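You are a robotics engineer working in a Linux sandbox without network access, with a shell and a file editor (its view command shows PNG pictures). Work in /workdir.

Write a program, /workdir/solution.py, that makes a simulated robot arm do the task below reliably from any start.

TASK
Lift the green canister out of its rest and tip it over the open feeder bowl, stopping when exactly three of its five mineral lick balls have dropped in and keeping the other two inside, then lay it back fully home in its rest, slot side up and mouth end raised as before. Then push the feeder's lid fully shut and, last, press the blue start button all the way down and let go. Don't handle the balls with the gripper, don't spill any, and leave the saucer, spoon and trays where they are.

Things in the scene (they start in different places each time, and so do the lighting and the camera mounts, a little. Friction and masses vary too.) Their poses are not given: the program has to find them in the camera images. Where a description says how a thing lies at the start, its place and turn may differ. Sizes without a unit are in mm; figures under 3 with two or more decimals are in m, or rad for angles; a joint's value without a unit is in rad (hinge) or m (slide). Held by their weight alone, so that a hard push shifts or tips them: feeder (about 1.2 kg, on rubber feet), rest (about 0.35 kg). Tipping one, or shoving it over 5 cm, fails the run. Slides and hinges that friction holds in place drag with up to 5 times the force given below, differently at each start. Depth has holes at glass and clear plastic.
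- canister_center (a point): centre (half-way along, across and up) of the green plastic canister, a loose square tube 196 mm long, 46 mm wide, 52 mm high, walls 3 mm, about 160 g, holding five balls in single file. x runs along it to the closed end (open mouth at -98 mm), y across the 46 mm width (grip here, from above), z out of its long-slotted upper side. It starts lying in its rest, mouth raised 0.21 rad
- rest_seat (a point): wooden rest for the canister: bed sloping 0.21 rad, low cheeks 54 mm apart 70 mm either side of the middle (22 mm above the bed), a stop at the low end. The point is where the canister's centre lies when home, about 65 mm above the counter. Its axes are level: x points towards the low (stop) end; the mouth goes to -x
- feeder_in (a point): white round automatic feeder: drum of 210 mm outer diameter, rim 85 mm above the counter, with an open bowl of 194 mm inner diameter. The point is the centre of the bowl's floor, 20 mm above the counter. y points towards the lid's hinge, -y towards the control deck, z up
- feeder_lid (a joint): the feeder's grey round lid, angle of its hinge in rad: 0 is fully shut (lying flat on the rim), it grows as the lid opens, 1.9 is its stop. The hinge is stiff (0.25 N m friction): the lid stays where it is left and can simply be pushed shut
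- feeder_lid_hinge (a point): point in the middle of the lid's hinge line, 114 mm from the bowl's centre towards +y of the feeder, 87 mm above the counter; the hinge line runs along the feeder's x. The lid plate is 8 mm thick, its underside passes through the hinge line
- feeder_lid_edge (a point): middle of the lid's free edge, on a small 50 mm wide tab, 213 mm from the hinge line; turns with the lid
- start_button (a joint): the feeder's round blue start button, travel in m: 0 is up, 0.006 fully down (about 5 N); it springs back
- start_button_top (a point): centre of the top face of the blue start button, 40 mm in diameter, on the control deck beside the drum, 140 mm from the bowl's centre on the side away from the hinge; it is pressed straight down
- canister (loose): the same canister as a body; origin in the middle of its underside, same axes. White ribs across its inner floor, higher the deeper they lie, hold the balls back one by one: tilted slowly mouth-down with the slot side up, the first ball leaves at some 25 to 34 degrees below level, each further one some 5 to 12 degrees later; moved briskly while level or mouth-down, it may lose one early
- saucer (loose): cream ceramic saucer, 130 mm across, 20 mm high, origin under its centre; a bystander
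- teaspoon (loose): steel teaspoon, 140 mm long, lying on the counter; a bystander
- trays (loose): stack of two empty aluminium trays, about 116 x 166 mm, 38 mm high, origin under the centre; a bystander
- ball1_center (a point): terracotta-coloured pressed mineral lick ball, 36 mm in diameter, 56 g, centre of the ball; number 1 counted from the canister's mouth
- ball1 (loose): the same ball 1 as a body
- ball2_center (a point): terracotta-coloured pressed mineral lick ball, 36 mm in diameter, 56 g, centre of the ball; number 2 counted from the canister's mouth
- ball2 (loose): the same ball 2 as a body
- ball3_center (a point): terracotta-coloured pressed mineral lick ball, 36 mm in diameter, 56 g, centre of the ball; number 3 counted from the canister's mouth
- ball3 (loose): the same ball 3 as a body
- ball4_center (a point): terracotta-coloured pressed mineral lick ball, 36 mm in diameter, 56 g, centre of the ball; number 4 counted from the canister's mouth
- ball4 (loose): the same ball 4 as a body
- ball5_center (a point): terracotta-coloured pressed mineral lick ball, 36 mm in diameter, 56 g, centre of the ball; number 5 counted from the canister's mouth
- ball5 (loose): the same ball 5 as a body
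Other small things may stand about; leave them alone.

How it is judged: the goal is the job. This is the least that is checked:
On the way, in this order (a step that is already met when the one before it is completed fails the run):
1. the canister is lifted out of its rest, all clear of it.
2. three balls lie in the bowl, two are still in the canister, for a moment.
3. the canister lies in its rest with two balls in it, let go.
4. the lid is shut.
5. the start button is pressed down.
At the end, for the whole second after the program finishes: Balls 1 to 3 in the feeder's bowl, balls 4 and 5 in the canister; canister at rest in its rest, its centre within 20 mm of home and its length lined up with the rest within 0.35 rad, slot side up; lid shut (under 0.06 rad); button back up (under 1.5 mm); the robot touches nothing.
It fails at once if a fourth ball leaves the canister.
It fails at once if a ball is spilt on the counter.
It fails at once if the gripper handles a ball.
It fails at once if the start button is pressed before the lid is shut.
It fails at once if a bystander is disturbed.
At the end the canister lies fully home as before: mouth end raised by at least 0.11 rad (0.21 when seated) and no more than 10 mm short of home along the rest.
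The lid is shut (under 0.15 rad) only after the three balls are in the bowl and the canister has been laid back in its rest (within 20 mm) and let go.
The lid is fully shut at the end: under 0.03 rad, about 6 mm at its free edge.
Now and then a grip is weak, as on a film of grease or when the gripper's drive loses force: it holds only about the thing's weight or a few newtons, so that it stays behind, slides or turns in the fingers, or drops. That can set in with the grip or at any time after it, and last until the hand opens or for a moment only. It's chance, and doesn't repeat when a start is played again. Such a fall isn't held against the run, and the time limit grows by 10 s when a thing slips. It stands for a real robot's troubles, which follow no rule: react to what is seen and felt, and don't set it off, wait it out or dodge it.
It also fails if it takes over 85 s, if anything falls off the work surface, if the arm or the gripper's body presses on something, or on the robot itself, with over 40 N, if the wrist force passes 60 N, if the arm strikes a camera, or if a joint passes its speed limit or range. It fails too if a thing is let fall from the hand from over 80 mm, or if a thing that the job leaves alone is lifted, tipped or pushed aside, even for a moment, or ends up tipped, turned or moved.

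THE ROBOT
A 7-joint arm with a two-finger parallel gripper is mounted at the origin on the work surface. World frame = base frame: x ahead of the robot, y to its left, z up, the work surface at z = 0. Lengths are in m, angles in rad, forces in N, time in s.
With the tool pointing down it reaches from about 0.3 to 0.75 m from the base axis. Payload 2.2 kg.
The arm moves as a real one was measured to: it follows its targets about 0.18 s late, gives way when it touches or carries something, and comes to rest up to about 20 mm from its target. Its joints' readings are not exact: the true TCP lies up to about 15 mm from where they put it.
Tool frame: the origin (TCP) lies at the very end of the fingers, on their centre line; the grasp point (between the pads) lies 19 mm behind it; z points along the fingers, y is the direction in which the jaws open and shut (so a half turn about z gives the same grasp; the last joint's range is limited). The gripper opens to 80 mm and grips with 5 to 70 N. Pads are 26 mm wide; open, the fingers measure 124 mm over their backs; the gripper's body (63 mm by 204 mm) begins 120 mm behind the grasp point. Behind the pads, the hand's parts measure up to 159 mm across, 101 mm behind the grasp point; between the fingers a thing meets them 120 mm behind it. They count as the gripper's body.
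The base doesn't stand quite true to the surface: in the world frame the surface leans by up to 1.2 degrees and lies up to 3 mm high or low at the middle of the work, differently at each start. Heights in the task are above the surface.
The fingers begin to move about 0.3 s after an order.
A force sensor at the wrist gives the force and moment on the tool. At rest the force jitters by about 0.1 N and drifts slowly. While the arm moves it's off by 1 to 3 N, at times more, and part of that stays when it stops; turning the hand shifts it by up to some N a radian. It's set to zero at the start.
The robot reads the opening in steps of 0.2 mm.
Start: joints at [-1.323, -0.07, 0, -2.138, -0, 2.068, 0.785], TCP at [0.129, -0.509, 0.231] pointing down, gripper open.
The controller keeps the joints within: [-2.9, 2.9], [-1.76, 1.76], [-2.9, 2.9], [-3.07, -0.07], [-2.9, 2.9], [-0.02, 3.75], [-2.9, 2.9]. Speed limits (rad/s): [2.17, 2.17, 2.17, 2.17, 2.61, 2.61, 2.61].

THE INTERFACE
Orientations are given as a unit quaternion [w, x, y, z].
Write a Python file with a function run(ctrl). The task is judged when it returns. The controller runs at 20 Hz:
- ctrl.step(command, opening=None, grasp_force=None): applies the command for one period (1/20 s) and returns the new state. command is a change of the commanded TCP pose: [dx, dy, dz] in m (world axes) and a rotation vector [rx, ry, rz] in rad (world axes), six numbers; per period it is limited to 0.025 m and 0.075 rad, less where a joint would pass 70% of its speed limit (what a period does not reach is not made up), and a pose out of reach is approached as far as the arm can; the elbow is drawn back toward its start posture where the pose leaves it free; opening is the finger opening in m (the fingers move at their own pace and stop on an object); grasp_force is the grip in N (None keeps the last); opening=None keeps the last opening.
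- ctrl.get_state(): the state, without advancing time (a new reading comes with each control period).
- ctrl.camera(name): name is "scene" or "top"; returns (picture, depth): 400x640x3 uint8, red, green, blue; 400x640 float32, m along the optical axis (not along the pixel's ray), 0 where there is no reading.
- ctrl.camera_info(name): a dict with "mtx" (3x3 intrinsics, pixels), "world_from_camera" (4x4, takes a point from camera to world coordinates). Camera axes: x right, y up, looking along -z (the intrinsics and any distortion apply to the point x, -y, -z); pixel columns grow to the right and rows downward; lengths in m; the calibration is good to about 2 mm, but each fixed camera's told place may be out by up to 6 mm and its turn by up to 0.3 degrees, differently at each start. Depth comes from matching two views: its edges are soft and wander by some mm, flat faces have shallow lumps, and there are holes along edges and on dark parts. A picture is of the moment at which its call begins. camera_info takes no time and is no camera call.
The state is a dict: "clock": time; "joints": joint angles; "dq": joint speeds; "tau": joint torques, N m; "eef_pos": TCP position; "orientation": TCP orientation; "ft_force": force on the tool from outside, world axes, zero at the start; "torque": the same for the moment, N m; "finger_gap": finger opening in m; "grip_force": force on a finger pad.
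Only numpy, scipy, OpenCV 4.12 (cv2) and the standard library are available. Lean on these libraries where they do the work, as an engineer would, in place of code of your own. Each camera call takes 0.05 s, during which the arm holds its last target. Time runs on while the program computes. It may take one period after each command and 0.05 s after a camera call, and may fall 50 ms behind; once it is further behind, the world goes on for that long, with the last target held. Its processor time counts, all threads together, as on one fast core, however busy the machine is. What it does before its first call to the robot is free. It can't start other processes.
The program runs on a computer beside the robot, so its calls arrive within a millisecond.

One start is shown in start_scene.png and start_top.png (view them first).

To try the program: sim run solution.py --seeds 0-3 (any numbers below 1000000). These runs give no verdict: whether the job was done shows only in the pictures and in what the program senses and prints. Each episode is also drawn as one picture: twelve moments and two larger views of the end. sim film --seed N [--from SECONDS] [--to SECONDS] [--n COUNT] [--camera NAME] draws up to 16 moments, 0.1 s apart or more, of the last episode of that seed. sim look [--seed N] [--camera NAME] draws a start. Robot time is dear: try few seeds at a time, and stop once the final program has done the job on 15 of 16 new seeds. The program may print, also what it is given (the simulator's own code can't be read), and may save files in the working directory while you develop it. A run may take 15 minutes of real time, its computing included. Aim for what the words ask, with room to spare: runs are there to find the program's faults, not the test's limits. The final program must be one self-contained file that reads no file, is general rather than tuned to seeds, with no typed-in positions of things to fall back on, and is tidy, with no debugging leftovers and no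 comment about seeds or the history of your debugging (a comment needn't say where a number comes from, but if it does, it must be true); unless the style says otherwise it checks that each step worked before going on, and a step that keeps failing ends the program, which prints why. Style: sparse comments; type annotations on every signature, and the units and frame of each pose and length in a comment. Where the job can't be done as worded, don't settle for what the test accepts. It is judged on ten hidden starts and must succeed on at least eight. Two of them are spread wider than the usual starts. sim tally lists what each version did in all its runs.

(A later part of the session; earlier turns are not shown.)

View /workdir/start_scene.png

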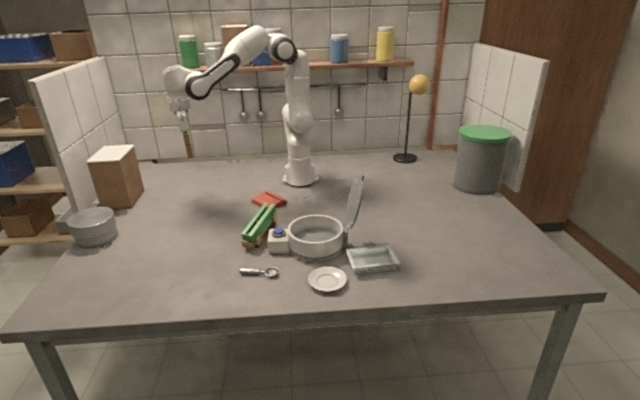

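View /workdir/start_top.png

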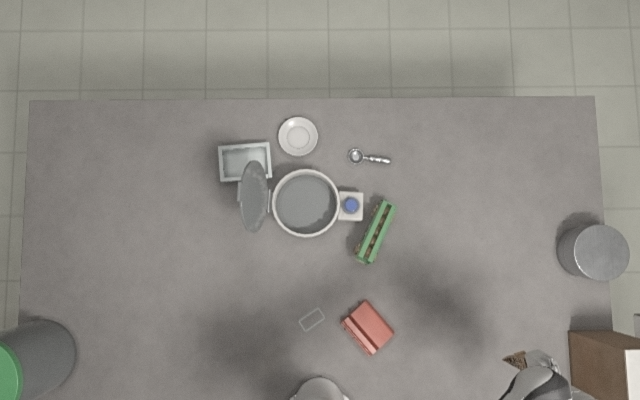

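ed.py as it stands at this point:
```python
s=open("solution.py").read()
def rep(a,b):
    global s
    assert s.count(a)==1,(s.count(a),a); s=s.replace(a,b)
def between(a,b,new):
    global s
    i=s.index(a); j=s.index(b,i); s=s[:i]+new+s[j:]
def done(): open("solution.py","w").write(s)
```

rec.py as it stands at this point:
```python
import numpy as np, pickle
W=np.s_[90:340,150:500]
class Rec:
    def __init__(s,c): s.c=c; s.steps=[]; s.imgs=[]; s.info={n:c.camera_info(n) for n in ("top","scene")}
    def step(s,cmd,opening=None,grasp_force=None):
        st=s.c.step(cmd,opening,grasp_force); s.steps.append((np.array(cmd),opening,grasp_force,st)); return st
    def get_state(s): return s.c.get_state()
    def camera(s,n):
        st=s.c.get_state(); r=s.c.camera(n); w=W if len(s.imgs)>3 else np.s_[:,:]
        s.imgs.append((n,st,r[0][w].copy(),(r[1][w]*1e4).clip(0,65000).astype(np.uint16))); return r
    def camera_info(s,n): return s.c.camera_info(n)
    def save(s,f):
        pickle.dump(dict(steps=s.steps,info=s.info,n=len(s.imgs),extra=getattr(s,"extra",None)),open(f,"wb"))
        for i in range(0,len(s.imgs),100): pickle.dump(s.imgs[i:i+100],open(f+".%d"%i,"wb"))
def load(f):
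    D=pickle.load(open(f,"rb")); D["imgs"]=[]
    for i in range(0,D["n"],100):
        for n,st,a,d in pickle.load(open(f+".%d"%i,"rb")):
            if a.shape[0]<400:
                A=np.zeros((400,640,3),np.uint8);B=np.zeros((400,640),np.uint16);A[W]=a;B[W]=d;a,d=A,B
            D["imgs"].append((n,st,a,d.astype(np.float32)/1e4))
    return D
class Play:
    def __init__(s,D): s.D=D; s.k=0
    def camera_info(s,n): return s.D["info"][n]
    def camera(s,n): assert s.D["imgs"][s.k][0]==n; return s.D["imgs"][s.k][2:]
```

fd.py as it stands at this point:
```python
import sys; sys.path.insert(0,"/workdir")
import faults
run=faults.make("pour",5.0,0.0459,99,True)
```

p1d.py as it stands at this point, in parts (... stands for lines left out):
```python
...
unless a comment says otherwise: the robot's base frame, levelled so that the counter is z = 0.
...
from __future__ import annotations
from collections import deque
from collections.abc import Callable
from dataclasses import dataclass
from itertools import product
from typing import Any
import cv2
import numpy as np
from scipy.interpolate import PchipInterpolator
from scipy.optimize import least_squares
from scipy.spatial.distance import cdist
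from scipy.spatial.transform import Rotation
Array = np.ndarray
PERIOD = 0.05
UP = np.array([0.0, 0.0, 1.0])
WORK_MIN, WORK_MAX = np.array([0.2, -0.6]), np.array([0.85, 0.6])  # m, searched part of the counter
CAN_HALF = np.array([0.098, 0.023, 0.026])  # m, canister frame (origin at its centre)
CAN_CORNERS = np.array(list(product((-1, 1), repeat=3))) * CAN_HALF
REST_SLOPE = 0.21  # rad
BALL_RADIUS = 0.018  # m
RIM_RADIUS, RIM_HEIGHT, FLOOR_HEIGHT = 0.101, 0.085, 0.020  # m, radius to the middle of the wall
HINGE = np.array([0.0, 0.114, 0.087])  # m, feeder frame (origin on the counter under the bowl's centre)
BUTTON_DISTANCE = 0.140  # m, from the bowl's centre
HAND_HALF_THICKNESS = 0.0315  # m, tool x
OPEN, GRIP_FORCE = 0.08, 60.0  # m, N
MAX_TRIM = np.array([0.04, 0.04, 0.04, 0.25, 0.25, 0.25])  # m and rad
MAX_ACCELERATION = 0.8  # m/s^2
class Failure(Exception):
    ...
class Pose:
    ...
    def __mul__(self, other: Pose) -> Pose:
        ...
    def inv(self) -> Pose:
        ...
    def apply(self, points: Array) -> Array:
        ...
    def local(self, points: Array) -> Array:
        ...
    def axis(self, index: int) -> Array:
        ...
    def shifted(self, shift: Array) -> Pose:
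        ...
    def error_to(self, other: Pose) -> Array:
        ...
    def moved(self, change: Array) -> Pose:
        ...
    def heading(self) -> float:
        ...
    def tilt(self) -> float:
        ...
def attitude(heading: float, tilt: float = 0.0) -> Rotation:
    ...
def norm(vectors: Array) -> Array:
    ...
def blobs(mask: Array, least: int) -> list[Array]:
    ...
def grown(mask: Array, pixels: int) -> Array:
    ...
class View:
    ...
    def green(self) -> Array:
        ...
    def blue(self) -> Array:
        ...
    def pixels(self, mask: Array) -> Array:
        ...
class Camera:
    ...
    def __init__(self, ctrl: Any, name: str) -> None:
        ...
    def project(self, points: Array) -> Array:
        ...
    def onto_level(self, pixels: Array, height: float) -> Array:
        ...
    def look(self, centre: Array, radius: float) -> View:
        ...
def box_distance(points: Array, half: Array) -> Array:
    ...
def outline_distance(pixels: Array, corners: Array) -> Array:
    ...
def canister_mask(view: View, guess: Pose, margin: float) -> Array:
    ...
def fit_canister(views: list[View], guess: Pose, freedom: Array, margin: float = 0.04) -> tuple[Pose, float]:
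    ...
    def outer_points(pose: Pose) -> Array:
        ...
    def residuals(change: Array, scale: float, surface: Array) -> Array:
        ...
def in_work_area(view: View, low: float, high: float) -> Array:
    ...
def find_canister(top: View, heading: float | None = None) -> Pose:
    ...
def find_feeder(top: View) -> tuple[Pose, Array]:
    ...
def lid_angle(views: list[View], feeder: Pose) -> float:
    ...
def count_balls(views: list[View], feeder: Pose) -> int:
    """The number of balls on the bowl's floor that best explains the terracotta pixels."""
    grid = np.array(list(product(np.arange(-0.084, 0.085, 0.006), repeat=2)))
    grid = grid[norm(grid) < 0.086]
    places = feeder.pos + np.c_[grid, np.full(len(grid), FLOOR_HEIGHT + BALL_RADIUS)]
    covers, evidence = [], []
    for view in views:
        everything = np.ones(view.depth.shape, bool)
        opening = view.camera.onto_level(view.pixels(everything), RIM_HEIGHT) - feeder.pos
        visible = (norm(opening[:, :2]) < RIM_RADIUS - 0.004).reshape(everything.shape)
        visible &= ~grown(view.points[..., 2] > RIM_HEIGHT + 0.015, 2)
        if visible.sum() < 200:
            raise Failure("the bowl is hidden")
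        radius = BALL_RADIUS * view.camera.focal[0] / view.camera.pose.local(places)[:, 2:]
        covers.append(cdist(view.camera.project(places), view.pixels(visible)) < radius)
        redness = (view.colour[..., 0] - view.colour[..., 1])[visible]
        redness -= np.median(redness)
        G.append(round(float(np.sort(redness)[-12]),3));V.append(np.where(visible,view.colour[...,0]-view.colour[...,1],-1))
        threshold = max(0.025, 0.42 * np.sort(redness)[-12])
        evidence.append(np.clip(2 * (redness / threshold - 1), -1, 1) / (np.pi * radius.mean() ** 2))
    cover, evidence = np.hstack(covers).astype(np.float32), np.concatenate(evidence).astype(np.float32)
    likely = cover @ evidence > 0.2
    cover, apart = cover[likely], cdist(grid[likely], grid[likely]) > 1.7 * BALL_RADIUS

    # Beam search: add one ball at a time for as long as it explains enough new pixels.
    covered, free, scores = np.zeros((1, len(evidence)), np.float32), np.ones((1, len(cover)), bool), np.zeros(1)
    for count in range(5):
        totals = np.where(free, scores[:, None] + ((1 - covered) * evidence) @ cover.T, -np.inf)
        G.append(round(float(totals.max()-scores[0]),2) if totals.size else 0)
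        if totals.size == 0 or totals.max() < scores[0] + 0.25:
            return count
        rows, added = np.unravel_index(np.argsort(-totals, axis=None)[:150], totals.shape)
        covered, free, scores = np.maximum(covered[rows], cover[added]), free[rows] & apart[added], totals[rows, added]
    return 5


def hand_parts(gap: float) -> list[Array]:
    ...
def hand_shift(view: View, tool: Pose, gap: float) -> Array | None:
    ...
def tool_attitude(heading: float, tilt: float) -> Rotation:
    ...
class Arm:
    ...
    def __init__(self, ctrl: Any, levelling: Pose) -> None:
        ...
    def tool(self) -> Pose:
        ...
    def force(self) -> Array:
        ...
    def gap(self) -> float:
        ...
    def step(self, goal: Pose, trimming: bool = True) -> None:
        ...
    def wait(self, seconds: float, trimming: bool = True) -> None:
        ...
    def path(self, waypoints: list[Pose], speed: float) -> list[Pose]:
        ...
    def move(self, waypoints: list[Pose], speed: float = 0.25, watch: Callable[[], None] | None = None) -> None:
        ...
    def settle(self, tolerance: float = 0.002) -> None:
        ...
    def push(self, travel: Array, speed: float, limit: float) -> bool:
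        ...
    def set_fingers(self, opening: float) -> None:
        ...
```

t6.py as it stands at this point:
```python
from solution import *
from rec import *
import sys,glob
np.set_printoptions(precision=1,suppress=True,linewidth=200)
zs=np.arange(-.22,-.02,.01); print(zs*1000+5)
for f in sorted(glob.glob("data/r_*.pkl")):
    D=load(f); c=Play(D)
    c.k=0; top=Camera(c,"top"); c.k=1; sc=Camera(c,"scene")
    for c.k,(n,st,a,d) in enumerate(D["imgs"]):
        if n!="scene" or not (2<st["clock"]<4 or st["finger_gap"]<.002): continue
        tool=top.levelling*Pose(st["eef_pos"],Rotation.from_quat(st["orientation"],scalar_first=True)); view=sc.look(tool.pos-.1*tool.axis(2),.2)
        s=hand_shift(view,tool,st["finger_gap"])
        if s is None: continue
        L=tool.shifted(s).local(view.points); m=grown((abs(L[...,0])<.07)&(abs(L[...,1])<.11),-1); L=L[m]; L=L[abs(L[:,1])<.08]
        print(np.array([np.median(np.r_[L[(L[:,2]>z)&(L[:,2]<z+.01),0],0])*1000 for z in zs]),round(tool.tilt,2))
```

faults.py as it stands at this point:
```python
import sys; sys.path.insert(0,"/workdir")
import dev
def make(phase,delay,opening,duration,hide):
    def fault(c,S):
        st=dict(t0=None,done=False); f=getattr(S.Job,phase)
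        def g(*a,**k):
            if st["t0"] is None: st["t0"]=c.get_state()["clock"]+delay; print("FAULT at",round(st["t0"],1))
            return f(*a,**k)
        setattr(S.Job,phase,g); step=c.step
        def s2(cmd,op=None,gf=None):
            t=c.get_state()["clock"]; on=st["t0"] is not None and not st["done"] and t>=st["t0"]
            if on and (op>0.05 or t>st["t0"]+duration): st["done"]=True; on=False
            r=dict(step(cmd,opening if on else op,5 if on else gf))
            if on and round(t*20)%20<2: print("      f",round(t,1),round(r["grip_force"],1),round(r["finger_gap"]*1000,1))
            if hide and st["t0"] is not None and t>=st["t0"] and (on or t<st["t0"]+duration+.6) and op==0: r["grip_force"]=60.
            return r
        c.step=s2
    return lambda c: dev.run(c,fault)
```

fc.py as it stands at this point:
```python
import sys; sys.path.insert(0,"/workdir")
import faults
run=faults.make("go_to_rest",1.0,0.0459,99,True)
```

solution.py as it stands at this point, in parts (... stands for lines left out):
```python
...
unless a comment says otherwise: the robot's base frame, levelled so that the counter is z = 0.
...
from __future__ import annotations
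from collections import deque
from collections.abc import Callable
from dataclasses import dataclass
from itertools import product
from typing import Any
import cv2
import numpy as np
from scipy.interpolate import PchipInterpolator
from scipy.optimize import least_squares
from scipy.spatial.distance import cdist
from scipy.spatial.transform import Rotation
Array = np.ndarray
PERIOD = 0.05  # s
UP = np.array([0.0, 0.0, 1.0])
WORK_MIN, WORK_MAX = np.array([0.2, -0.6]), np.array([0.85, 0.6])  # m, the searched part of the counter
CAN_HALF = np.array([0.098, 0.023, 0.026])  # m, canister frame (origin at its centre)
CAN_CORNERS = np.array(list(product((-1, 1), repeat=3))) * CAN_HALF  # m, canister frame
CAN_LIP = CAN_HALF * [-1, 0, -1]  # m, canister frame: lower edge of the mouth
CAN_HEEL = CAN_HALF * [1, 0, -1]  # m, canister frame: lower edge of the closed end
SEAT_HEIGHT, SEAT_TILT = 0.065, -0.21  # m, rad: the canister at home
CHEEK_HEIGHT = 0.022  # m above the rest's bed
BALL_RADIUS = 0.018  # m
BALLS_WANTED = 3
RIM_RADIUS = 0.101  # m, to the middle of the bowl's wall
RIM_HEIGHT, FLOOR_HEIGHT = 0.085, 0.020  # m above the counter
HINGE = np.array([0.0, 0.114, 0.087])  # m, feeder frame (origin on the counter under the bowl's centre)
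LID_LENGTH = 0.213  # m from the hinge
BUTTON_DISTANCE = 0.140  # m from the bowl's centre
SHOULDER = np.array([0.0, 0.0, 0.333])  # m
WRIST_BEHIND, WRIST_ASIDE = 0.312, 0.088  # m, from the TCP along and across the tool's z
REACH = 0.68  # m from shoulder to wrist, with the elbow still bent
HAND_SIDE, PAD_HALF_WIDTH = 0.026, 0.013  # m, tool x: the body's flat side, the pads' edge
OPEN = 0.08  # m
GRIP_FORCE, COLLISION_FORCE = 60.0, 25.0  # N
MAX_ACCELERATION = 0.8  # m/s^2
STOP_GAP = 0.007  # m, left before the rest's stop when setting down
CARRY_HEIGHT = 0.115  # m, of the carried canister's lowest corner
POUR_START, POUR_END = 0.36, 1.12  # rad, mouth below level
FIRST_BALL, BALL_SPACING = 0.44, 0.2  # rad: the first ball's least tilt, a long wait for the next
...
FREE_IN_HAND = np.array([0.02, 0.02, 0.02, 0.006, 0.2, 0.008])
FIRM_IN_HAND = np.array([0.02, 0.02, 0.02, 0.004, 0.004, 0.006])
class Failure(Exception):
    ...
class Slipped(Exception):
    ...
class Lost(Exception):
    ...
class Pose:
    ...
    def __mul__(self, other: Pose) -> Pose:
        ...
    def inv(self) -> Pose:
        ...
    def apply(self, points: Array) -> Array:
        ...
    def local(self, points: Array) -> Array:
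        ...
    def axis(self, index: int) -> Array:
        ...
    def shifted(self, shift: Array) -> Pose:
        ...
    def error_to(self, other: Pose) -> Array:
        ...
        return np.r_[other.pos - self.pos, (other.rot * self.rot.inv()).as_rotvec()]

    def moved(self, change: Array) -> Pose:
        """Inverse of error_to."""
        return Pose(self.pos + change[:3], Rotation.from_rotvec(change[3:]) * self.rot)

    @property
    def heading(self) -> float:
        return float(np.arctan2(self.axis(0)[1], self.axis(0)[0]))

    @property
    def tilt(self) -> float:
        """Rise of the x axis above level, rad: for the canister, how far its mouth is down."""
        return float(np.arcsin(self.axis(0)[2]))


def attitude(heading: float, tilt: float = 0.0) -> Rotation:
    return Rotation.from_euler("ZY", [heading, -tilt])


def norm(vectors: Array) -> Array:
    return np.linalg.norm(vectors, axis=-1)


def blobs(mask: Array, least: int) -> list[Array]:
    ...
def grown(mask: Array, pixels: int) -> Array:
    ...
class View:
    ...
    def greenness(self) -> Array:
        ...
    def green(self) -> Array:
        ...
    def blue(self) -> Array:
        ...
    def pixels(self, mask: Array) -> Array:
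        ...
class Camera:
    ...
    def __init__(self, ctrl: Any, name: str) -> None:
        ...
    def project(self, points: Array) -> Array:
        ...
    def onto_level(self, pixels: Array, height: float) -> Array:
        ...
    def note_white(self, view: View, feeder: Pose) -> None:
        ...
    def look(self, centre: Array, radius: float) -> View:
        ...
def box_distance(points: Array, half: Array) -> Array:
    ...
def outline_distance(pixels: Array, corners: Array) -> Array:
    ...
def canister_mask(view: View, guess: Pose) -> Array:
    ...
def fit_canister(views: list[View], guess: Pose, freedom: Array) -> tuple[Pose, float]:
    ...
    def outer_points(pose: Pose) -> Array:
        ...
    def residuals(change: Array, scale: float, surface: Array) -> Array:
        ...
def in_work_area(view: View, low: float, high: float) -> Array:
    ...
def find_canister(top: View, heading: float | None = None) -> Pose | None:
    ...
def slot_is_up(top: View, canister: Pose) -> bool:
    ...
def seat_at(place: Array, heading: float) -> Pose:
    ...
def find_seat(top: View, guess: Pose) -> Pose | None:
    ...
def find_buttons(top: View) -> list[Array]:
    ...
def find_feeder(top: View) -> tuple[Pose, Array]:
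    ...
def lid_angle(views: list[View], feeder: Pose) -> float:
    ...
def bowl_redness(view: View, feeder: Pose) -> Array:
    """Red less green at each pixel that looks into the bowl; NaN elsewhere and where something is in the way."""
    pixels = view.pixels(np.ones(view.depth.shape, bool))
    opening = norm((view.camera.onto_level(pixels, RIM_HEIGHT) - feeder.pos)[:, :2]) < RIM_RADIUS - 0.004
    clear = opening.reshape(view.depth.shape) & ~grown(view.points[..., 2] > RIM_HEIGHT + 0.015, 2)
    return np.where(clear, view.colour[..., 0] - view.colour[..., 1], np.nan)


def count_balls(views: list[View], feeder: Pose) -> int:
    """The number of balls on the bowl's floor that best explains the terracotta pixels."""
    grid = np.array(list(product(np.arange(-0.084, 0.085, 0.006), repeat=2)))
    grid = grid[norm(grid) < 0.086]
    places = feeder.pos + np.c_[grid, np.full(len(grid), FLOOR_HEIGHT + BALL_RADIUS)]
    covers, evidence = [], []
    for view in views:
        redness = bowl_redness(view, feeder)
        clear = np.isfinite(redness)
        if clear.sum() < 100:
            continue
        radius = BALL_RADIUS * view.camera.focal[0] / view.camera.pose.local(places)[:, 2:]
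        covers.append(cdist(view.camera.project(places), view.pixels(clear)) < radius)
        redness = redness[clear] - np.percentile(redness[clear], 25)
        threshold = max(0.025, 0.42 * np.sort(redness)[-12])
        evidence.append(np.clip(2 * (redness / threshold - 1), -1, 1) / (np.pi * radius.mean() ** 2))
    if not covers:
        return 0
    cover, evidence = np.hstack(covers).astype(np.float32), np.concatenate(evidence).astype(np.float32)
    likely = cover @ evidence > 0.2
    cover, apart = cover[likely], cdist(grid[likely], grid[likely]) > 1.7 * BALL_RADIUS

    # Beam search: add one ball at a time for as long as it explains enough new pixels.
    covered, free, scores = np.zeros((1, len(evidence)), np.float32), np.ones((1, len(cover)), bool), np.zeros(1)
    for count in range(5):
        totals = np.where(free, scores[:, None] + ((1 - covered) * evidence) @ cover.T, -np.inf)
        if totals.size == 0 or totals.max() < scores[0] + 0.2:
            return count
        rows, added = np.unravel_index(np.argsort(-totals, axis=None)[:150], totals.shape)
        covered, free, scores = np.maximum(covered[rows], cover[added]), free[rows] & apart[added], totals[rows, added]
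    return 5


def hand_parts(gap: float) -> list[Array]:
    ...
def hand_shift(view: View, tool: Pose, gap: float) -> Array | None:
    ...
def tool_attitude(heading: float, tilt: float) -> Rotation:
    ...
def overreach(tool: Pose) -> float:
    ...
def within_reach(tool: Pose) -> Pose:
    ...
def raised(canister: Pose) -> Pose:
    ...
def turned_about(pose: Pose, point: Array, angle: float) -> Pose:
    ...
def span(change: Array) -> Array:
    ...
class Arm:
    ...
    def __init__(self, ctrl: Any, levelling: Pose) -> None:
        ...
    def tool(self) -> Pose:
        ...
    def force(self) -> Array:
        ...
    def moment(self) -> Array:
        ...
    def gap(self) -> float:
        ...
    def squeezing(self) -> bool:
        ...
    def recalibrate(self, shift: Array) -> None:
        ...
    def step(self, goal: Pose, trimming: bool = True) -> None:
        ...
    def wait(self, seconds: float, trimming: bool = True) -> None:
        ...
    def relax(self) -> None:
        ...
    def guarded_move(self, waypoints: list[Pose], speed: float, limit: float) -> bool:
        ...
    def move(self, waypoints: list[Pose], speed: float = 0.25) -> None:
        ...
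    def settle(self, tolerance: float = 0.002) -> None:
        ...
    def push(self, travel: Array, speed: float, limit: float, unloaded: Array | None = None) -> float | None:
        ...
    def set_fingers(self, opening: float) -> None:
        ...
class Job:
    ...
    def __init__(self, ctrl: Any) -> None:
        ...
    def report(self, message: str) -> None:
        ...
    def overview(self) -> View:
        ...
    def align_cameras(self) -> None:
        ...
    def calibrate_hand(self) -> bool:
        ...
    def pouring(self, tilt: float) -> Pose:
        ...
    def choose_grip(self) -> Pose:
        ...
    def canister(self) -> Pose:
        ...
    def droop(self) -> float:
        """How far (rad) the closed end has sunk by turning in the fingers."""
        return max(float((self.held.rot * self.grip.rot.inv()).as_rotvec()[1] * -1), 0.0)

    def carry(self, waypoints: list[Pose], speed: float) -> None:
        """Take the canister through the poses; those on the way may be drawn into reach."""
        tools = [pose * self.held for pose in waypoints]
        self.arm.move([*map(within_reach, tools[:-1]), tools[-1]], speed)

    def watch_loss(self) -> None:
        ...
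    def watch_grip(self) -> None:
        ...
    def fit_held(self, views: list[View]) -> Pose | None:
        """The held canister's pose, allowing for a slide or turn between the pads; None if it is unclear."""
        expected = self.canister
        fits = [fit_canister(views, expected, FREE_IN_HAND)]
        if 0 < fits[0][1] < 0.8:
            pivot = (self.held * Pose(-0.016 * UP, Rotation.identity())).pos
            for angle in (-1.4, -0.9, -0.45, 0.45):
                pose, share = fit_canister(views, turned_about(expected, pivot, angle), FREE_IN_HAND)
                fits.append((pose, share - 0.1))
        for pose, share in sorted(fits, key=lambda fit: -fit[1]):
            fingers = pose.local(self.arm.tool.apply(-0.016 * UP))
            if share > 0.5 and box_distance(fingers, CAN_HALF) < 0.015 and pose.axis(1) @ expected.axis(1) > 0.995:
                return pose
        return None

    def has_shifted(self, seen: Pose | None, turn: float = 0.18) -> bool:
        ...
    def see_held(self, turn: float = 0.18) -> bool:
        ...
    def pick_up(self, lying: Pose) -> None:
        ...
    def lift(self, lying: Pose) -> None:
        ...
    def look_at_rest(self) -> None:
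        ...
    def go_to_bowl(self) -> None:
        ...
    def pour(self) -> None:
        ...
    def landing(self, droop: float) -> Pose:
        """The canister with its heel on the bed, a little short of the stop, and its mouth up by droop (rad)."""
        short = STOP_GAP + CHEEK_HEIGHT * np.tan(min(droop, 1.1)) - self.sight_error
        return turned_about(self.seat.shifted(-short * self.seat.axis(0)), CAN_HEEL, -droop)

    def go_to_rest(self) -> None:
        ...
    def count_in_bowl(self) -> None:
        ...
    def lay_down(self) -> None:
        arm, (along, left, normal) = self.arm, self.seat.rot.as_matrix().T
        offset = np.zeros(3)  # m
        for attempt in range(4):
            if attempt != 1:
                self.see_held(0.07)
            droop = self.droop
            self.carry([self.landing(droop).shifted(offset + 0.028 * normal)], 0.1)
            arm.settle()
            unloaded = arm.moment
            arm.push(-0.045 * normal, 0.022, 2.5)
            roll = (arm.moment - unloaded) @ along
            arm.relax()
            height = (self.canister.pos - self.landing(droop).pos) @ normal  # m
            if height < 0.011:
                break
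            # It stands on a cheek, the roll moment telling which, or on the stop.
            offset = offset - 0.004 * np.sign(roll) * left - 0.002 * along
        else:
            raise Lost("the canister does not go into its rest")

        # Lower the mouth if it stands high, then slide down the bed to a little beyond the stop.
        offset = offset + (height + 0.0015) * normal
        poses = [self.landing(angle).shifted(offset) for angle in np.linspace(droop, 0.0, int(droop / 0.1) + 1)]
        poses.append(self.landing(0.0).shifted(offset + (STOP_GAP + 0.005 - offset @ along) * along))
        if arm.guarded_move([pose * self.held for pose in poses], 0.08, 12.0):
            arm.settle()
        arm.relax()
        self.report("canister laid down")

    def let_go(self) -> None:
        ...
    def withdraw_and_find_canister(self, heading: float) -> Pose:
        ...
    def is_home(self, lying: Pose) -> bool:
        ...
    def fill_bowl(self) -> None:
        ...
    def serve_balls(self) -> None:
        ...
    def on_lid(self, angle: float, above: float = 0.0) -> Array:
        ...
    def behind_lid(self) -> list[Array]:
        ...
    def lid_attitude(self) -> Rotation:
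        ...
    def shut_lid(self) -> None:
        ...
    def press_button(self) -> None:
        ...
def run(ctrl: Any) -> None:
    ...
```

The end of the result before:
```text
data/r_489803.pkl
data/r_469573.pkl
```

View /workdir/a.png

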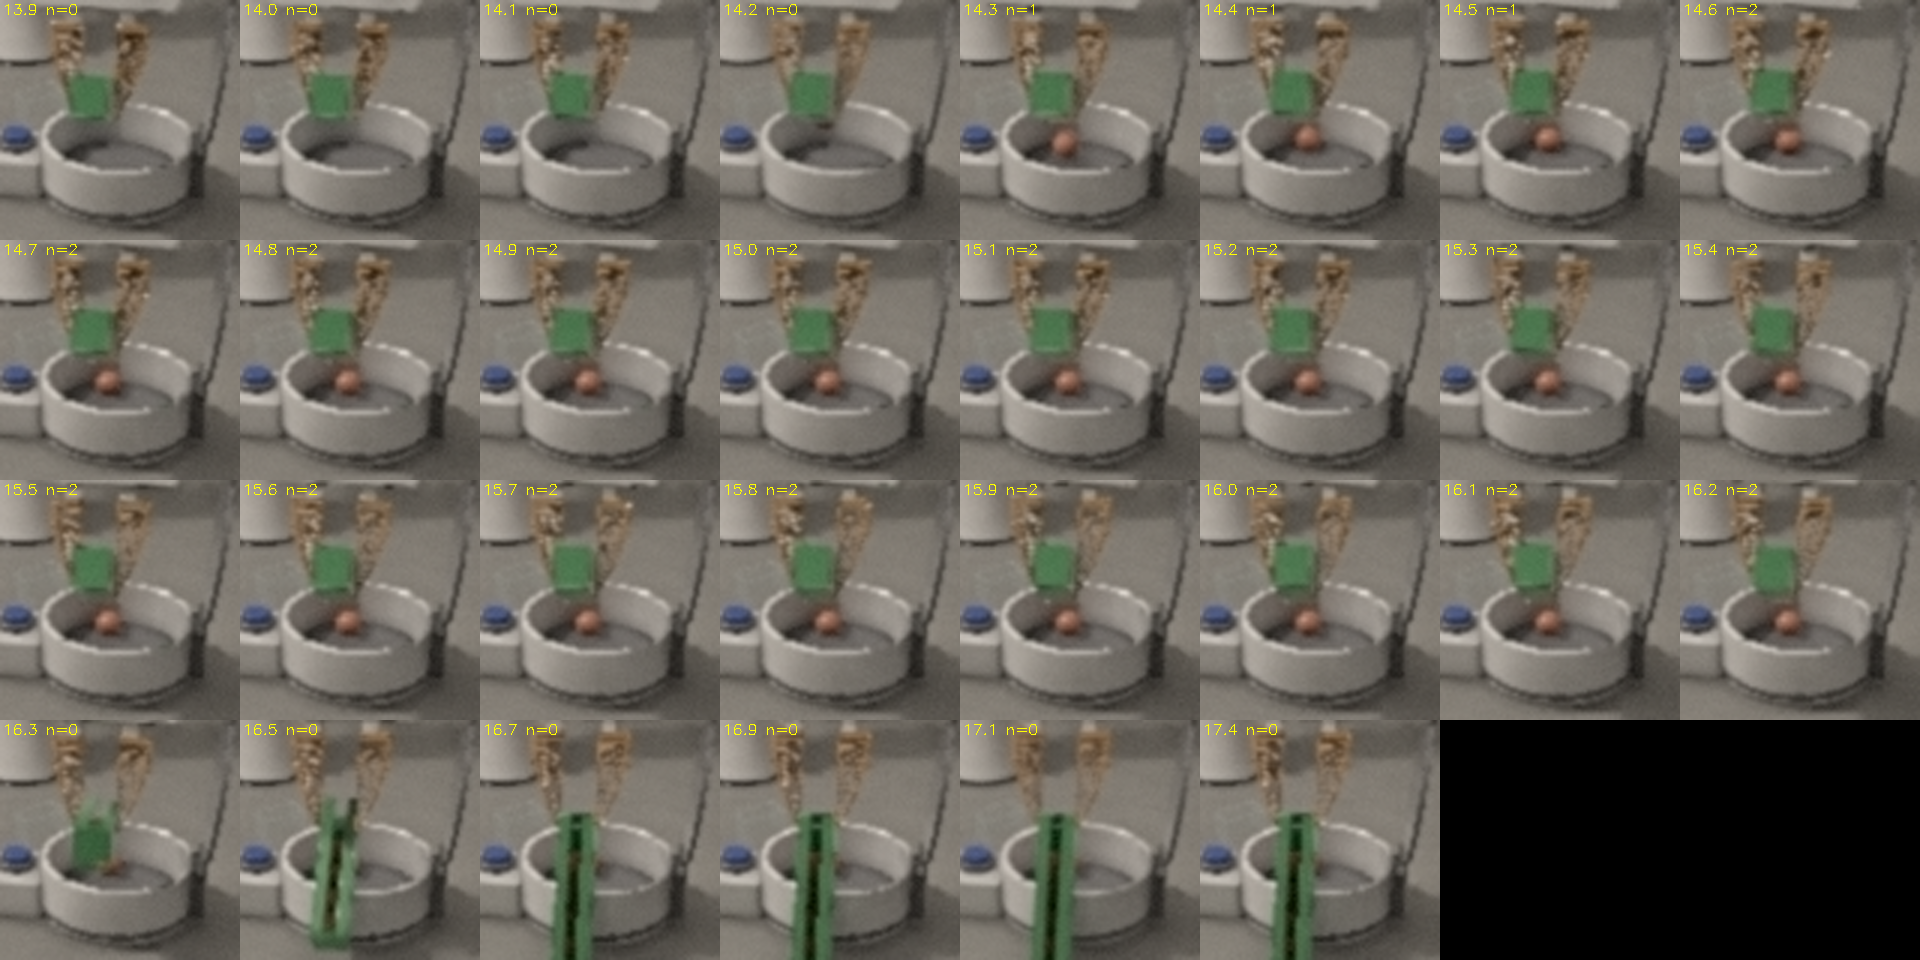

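```bash
cd /workdir; python3 - <<'E'
from ed import *
between("    @property\n    def heading","def attitude(",'''    @property
    def heading(self) -> float:
        """Turn about the vertical, rad, taken from the y axis so that it holds at any tilt."""
        return float(np.arctan2(-self.axis(1)[0], self.axis(1)[1]))

    @property
    def tilt(self) -> float:
        """Rise of the x axis above level, rad: for the canister, how far its mouth is down."""
        return float(np.arctan2(self.axis(0)[2], self.axis(2)[2]))


''')
rep("for angle in (-1.4, -0.9, -0.45, 0.45):","for angle in (-1.8, -1.35, -0.9, -0.45, 0.4):")
rep("""            if share > 0.5 and box_distance(fingers, CAN_HALF) < 0.015 and pose.axis(1) @ expected.axis(1) > 0.995:
""","""            between_pads = box_distance(fingers, CAN_HALF) < 0.015 and pose.axis(1) @ expected.axis(1) > 0.995
            # The box fits as well end for end, which shows as a steep turn mouth down.
            if share > 0.5 and between_pads and pose.tilt < expected.tilt + 0.8:
""")
rep('''        """How far (rad) the closed end has sunk by turning in the fingers."""
        return max(float((self.held.rot * self.grip.rot.inv()).as_rotvec()[1] * -1), 0.0)''','''        """How far (rad) the mouth is left to stand up after turning in the fingers."""
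        return float(np.clip((self.held * self.grip.inv()).tilt, 0.0, 1.1))''')
rep("np.tan(min(droop, 1.1))","np.tan(droop)")
rep("""        tools = [pose * self.held for pose in waypoints]
""","""        tools = [pose * self.held for pose in waypoints]
        if overreach(tools[-1]) > 0.03 or -tools[-1].axis(2)[2] < np.cos(1.15):
            raise Failure("the arm cannot bring the canister there with this grip")
""")
rep("""        if arm.guarded_move([pose * self.held for pose in poses], 0.08, 12.0):
""","""        tools = [pose * self.held for pose in poses]
        tools = tools[:1] + [tool for tool in tools[1:] if tool.axis(0)[2] < np.sin(0.8)]  # the wrist's range
        if arm.guarded_move(tools, 0.1, 12.0):
""")
rep("def count_balls(views: list[View], feeder: Pose) -> int:\n    \"\"\"The number of balls on the bowl's floor that best explains the terracotta pixels.\"\"\"",
"def count_balls(views: list[View], feeder: Pose) -> int:\n    \"\"\"The number of balls on the bowl's floor that the terracotta pixels clearly call for.\"\"\"")
rep("0.42 * np.sort","0.5 * np.sort"); rep("scores[0] + 0.2:","scores[0] + 0.35:")
done()
s=open("solution.py").read()
open("p1d.py","w").write(s.replace("        if totals.size == 0","        G.append(round(float(totals.max()-scores[0]),2) if totals.size else 0)\n        if totals.size == 0")+"\nG=[]\n")
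E
cat > t9.py <<'E'
from p1d import *
from rec import *
import glob
class P(Play):
    def get_state(s): return s.D["imgs"][s.k][1]
    def camera(s,n):
        if s.seq: s.k=s.seq.pop(0)
        return Play.camera(s,n)
for f in sorted(glob.glob("data/r_*.pkl")):
    D=load(f); c=P(D); c.seq=[0,1,2,3,3,4,5]; j=Job(c); c.seq=[]; o="";tops=[]
    for c.k,(n,st,a,d) in enumerate(D["imgs"]):
        j.arm.state=st
        if st["grip_force"]<3 or st["finger_gap"]<.03: continue
        if n=="scene" and j.canister.tilt>.2 and norm(j.canister.pos-j.feeder.pos)<.3: o+=str(count_balls([j.scene.look(j.feeder.pos+.12*UP,.2)],j.feeder))
        if n=="top" and o and j.canister.tilt<0 and not tops:
            c.seq=[c.k,c.k+1]; G.clear(); V=[cam.look(j.feeder.pos+.06*UP,.13) for cam in (j.top,j.scene)]; count_balls(V,j.feeder); tops=list(G)+[round(np.isfinite(bowl_redness(V[0],j.feeder)).sum()*(j.top.pose.local(j.feeder.pos+.085*UP)[2]/j.top.focal[0])**2/np.pi/.101**2,2)]
    print(f[7:13],o,*tops)
E
OMP_NUM_THREADS=1 python3 t9.py
python3 - <<'E'
s=open("/workdir/faults.py").read()
s=s.replace("            if on and round","            if on and r['grip_force']<.01 and opening>0: st['z']=st.get('z',0)+1\n            if st.get('z',0)>6: st['done']=True\n            if on and round").replace("%20<2","%40<2")
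open("/workdir/faults.py","w").write(s)
E
mk(){ printf 'import sys; sys.path.insert(0,"/workdir")\nimport faults\nrun=faults.make(%s)\n' "$2" > $1.py; }
mk fc '"go_to_rest",1.2,0.04583,99,True'; mk fd '"pour",5.5,0.0459,0.55,True'
F='grep -v -e "   lid" -e printed -e counts'
(sim run fc.py --seeds 18 | eval $F; sim run fd.py --seeds 19 | eval $F)
```

```text
468011 000000000000000000000000000000000000111111111111111111111111111111111111111111111111111111111111111111111111 1.47 1.25 0.68 -inf 0.93
468949 0000000000000000000000000000000000111111111111111111111111111111111111122222222222222222222222222222222222223 1.62 1.19 0.65 -inf 0.92
469573 0000000000000000000000000000000000011111111111111111111111111111111121111111111111111111111111111111111111
473439 00000000000000000000000000000000000011111111111111111111111111111111112222111111111111111111111111111111111112 1.47 1.26 0.68 -inf 0.92
474265 000000000000000000000000000000000011111111111111111111111111111111111122222111111111111111111111111111111111 1.54 0.86 0.79 -inf 0.92
478354 00000000000000000000000000000000010111111111111111111111111111111122222222222222222222222222222222222222223 1.32 1.3 1.12 -inf 0.92
486876 0000000000000000000000000000000000011110111100000000000000000000111111111111111111111111111111111111111 1.67 1.13 0.63 -inf 0.92
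489735 000000000000000000000000000000000000111111111111111111111111111111111222111121111111111112122122222222222 1.65 1.22 0.64 -inf 0.93
489803 00000000000000000000000000000000001111111111111111111
490300 0000000000000000000000000000000000101111111111111111111111111111111111122222222222222222222222222222222222 1.62 1.43 0.84 -inf 0.92
494475 00000000000000000000000000000000000011111111111111111111111111111111111111111222222222222222222222222222222222222222221 1.22 1.16 0.58 -inf 0.92
500619 0000000000000000000000000000000000000111111111111111111111111111111111112111111111111111111111111111111111111111 1.27 0.95 0.43 -inf 0.92
503750 00000000000000000000000000000000000000100000000000000000000000000000001011111111111111111111111111111111111111 1.57 1.14 0.97 -inf 0.92
513223 00000000000000000000000000000001111111111111111111111111111111122111111111111111111111111111111111111111111111 1.65 1.04 0.48 -inf 0.93
522060 00000000000000000000000000000000000001111111111111111111111111111111122111111111111111111111111111111111111 1.35 0.72 0.64 -inf 0.93
527356 00000000000000000000000000000000000011111111111111111111111111111111112222222222222222222222222222222222223 1.64 1.54 1.5 -inf 0.92
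528343 000000000000000000000000000000000000111111111111111111110111001111111112211111111111111111111111111111111111111111111111111111 1.71 0.76 0.73 -inf 0.93
seed 18: ran (77.45 s)
  peaks (forces smoothed over 0.04 s; joint_speed as a share of its limit): {'wrist_N': 17.9, 'joint_speed': 0.7}
       cal [ 1  9 -8]
       held 7.8 False [  6  -5   0  -3  -1 -10]
       home [0 0 0] [0 0 0]
      7.7 s  canister lifted
       seat [-2  2  0  0  0 -2]
       held 11.7 False [-3  4  4 -3 -4 -8]
     15.9 s  ball 1 dropped at 31 degrees
     19.2 s  ball 2 dropped at 40 degrees
     22.9 s  ball 3 dropped at 47 degrees
    FAULT at 24.2
          f 26.0 2.3 45.9
          f 26.1 2.3 45.9
          f 28.0 3.6 45.9
          f 28.1 3.5 45.9
     28.1 s  3 balls in the bowl
       held 28.5 True [   -6     0   -47    -6 -1242   -16]
          f 30.0 2.4 45.9
          f 30.1 2.4 45.9
       push 31.1 0.0004 [ 0.3 -1.5 -0.2] [ 524 -272   92]
          f 32.0 2.4 45.9
          f 32.0 2.4 45.9
       push 33.8 0.0013 [ 0.8  0.  -0. ] [ 519 -275   80]
          f 34.0 2.4 45.9
          f 34.0 2.4 45.9
          f 36.0 2.4 45.9
          f 36.0 2.4 45.9
          f 38.0 4.7 45.9
          f 38.0 4.7 45.9
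     38.5 s  canister laid down
       home [-34  -9   1] [ -3 -11 -83]
       cal [-1  2  3]
       held 48.9 False [ 7 -5  1 -2 -2 -4]
       home [-34  -9   1] [ -3 -11 -83]
     48.8 s  canister lifted
       seat [  1 -12   0   0   0 -73]
       held 54.6 False [12 -4  2 -3 -3 -9]
       push 56.8 0.001 [-0.1 -0.8  0.5] [ 474 -276   59]
     57.8 s  canister laid down
       home [ 7 -3  0] [ -5 -18   8]
     61.0 s  canister home
       push 68.8 0.0127 [-6.  -2.5 12.8] [530 159 103]
       cal [-4 -5 -1]
       push 74.8 0.0066 [-6.1 -1.8 11.4] [527  81  83]
     76.2 s  button pressed, 7 mm of travel felt
       qmin [-2.85 -0.1  -0.15 -2.68 -0.61  1.46 -0.39] qmax [ 0.55  0.75  2.66 -1.34  0.8   3.72  1.79]
seed 18 drawn, picture: /workdir/pics/film_38_18.png
1 run
seed 19: ran (64.27 s, 0.12 s of it while the program computed)
  peaks (forces smoothed over 0.04 s; joint_speed as a share of its limit): {'wrist_N': 47.72, 'joint_speed': 0.75}
       cal [ 4 11 -3]
       held 7.2 False [ 5 -6 -1 -1  1 -4]
       home [0 0 0] [0 0 0]
      7.0 s  canister lifted
       seat [-1  1  0  0  0 -3]
       held 10.3 False [ 0  4  4 -4  0 -1]
    FAULT at 15.8
     14.4 s  ball 1 dropped at 31 degrees
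          f 16.1 5.0 45.9
     17.0 s  the canister left the fingers
       cal [-4  0 -2]
       held 28.6 False [0 0 0 0 0 0]
       home [-77 292  19] [ 75 646 337]
     28.5 s  canister lifted
       seat [-2  1  0  0  0 14]
       held 33.0 False [0 0 0 0 0 0]
     45.4 s  1 balls in the bowl
       seat [-2  1  0  0  0 18]
       held 50.5 False [0 0 0 0 0 0]
     54.9 s  ball 2 dropped at 47 degrees
     56.3 s  ball 3 dropped at 50 degrees
     61.1 s  2 balls in the bowl
    Stopped: the arm ran into something.
       qmin [-2.9  -1.38 -0.32 -2.6  -2.34  0.71 -0.09] qmax [ 0.34  1.39  2.61 -0.06  1.14  3.75  2.34]
seed 19 drawn, picture: /workdir/pics/film_39_19.png
1 run
```

View /workdir/pics/film_38_18.png

View /workdir/pics/film_39_19.png

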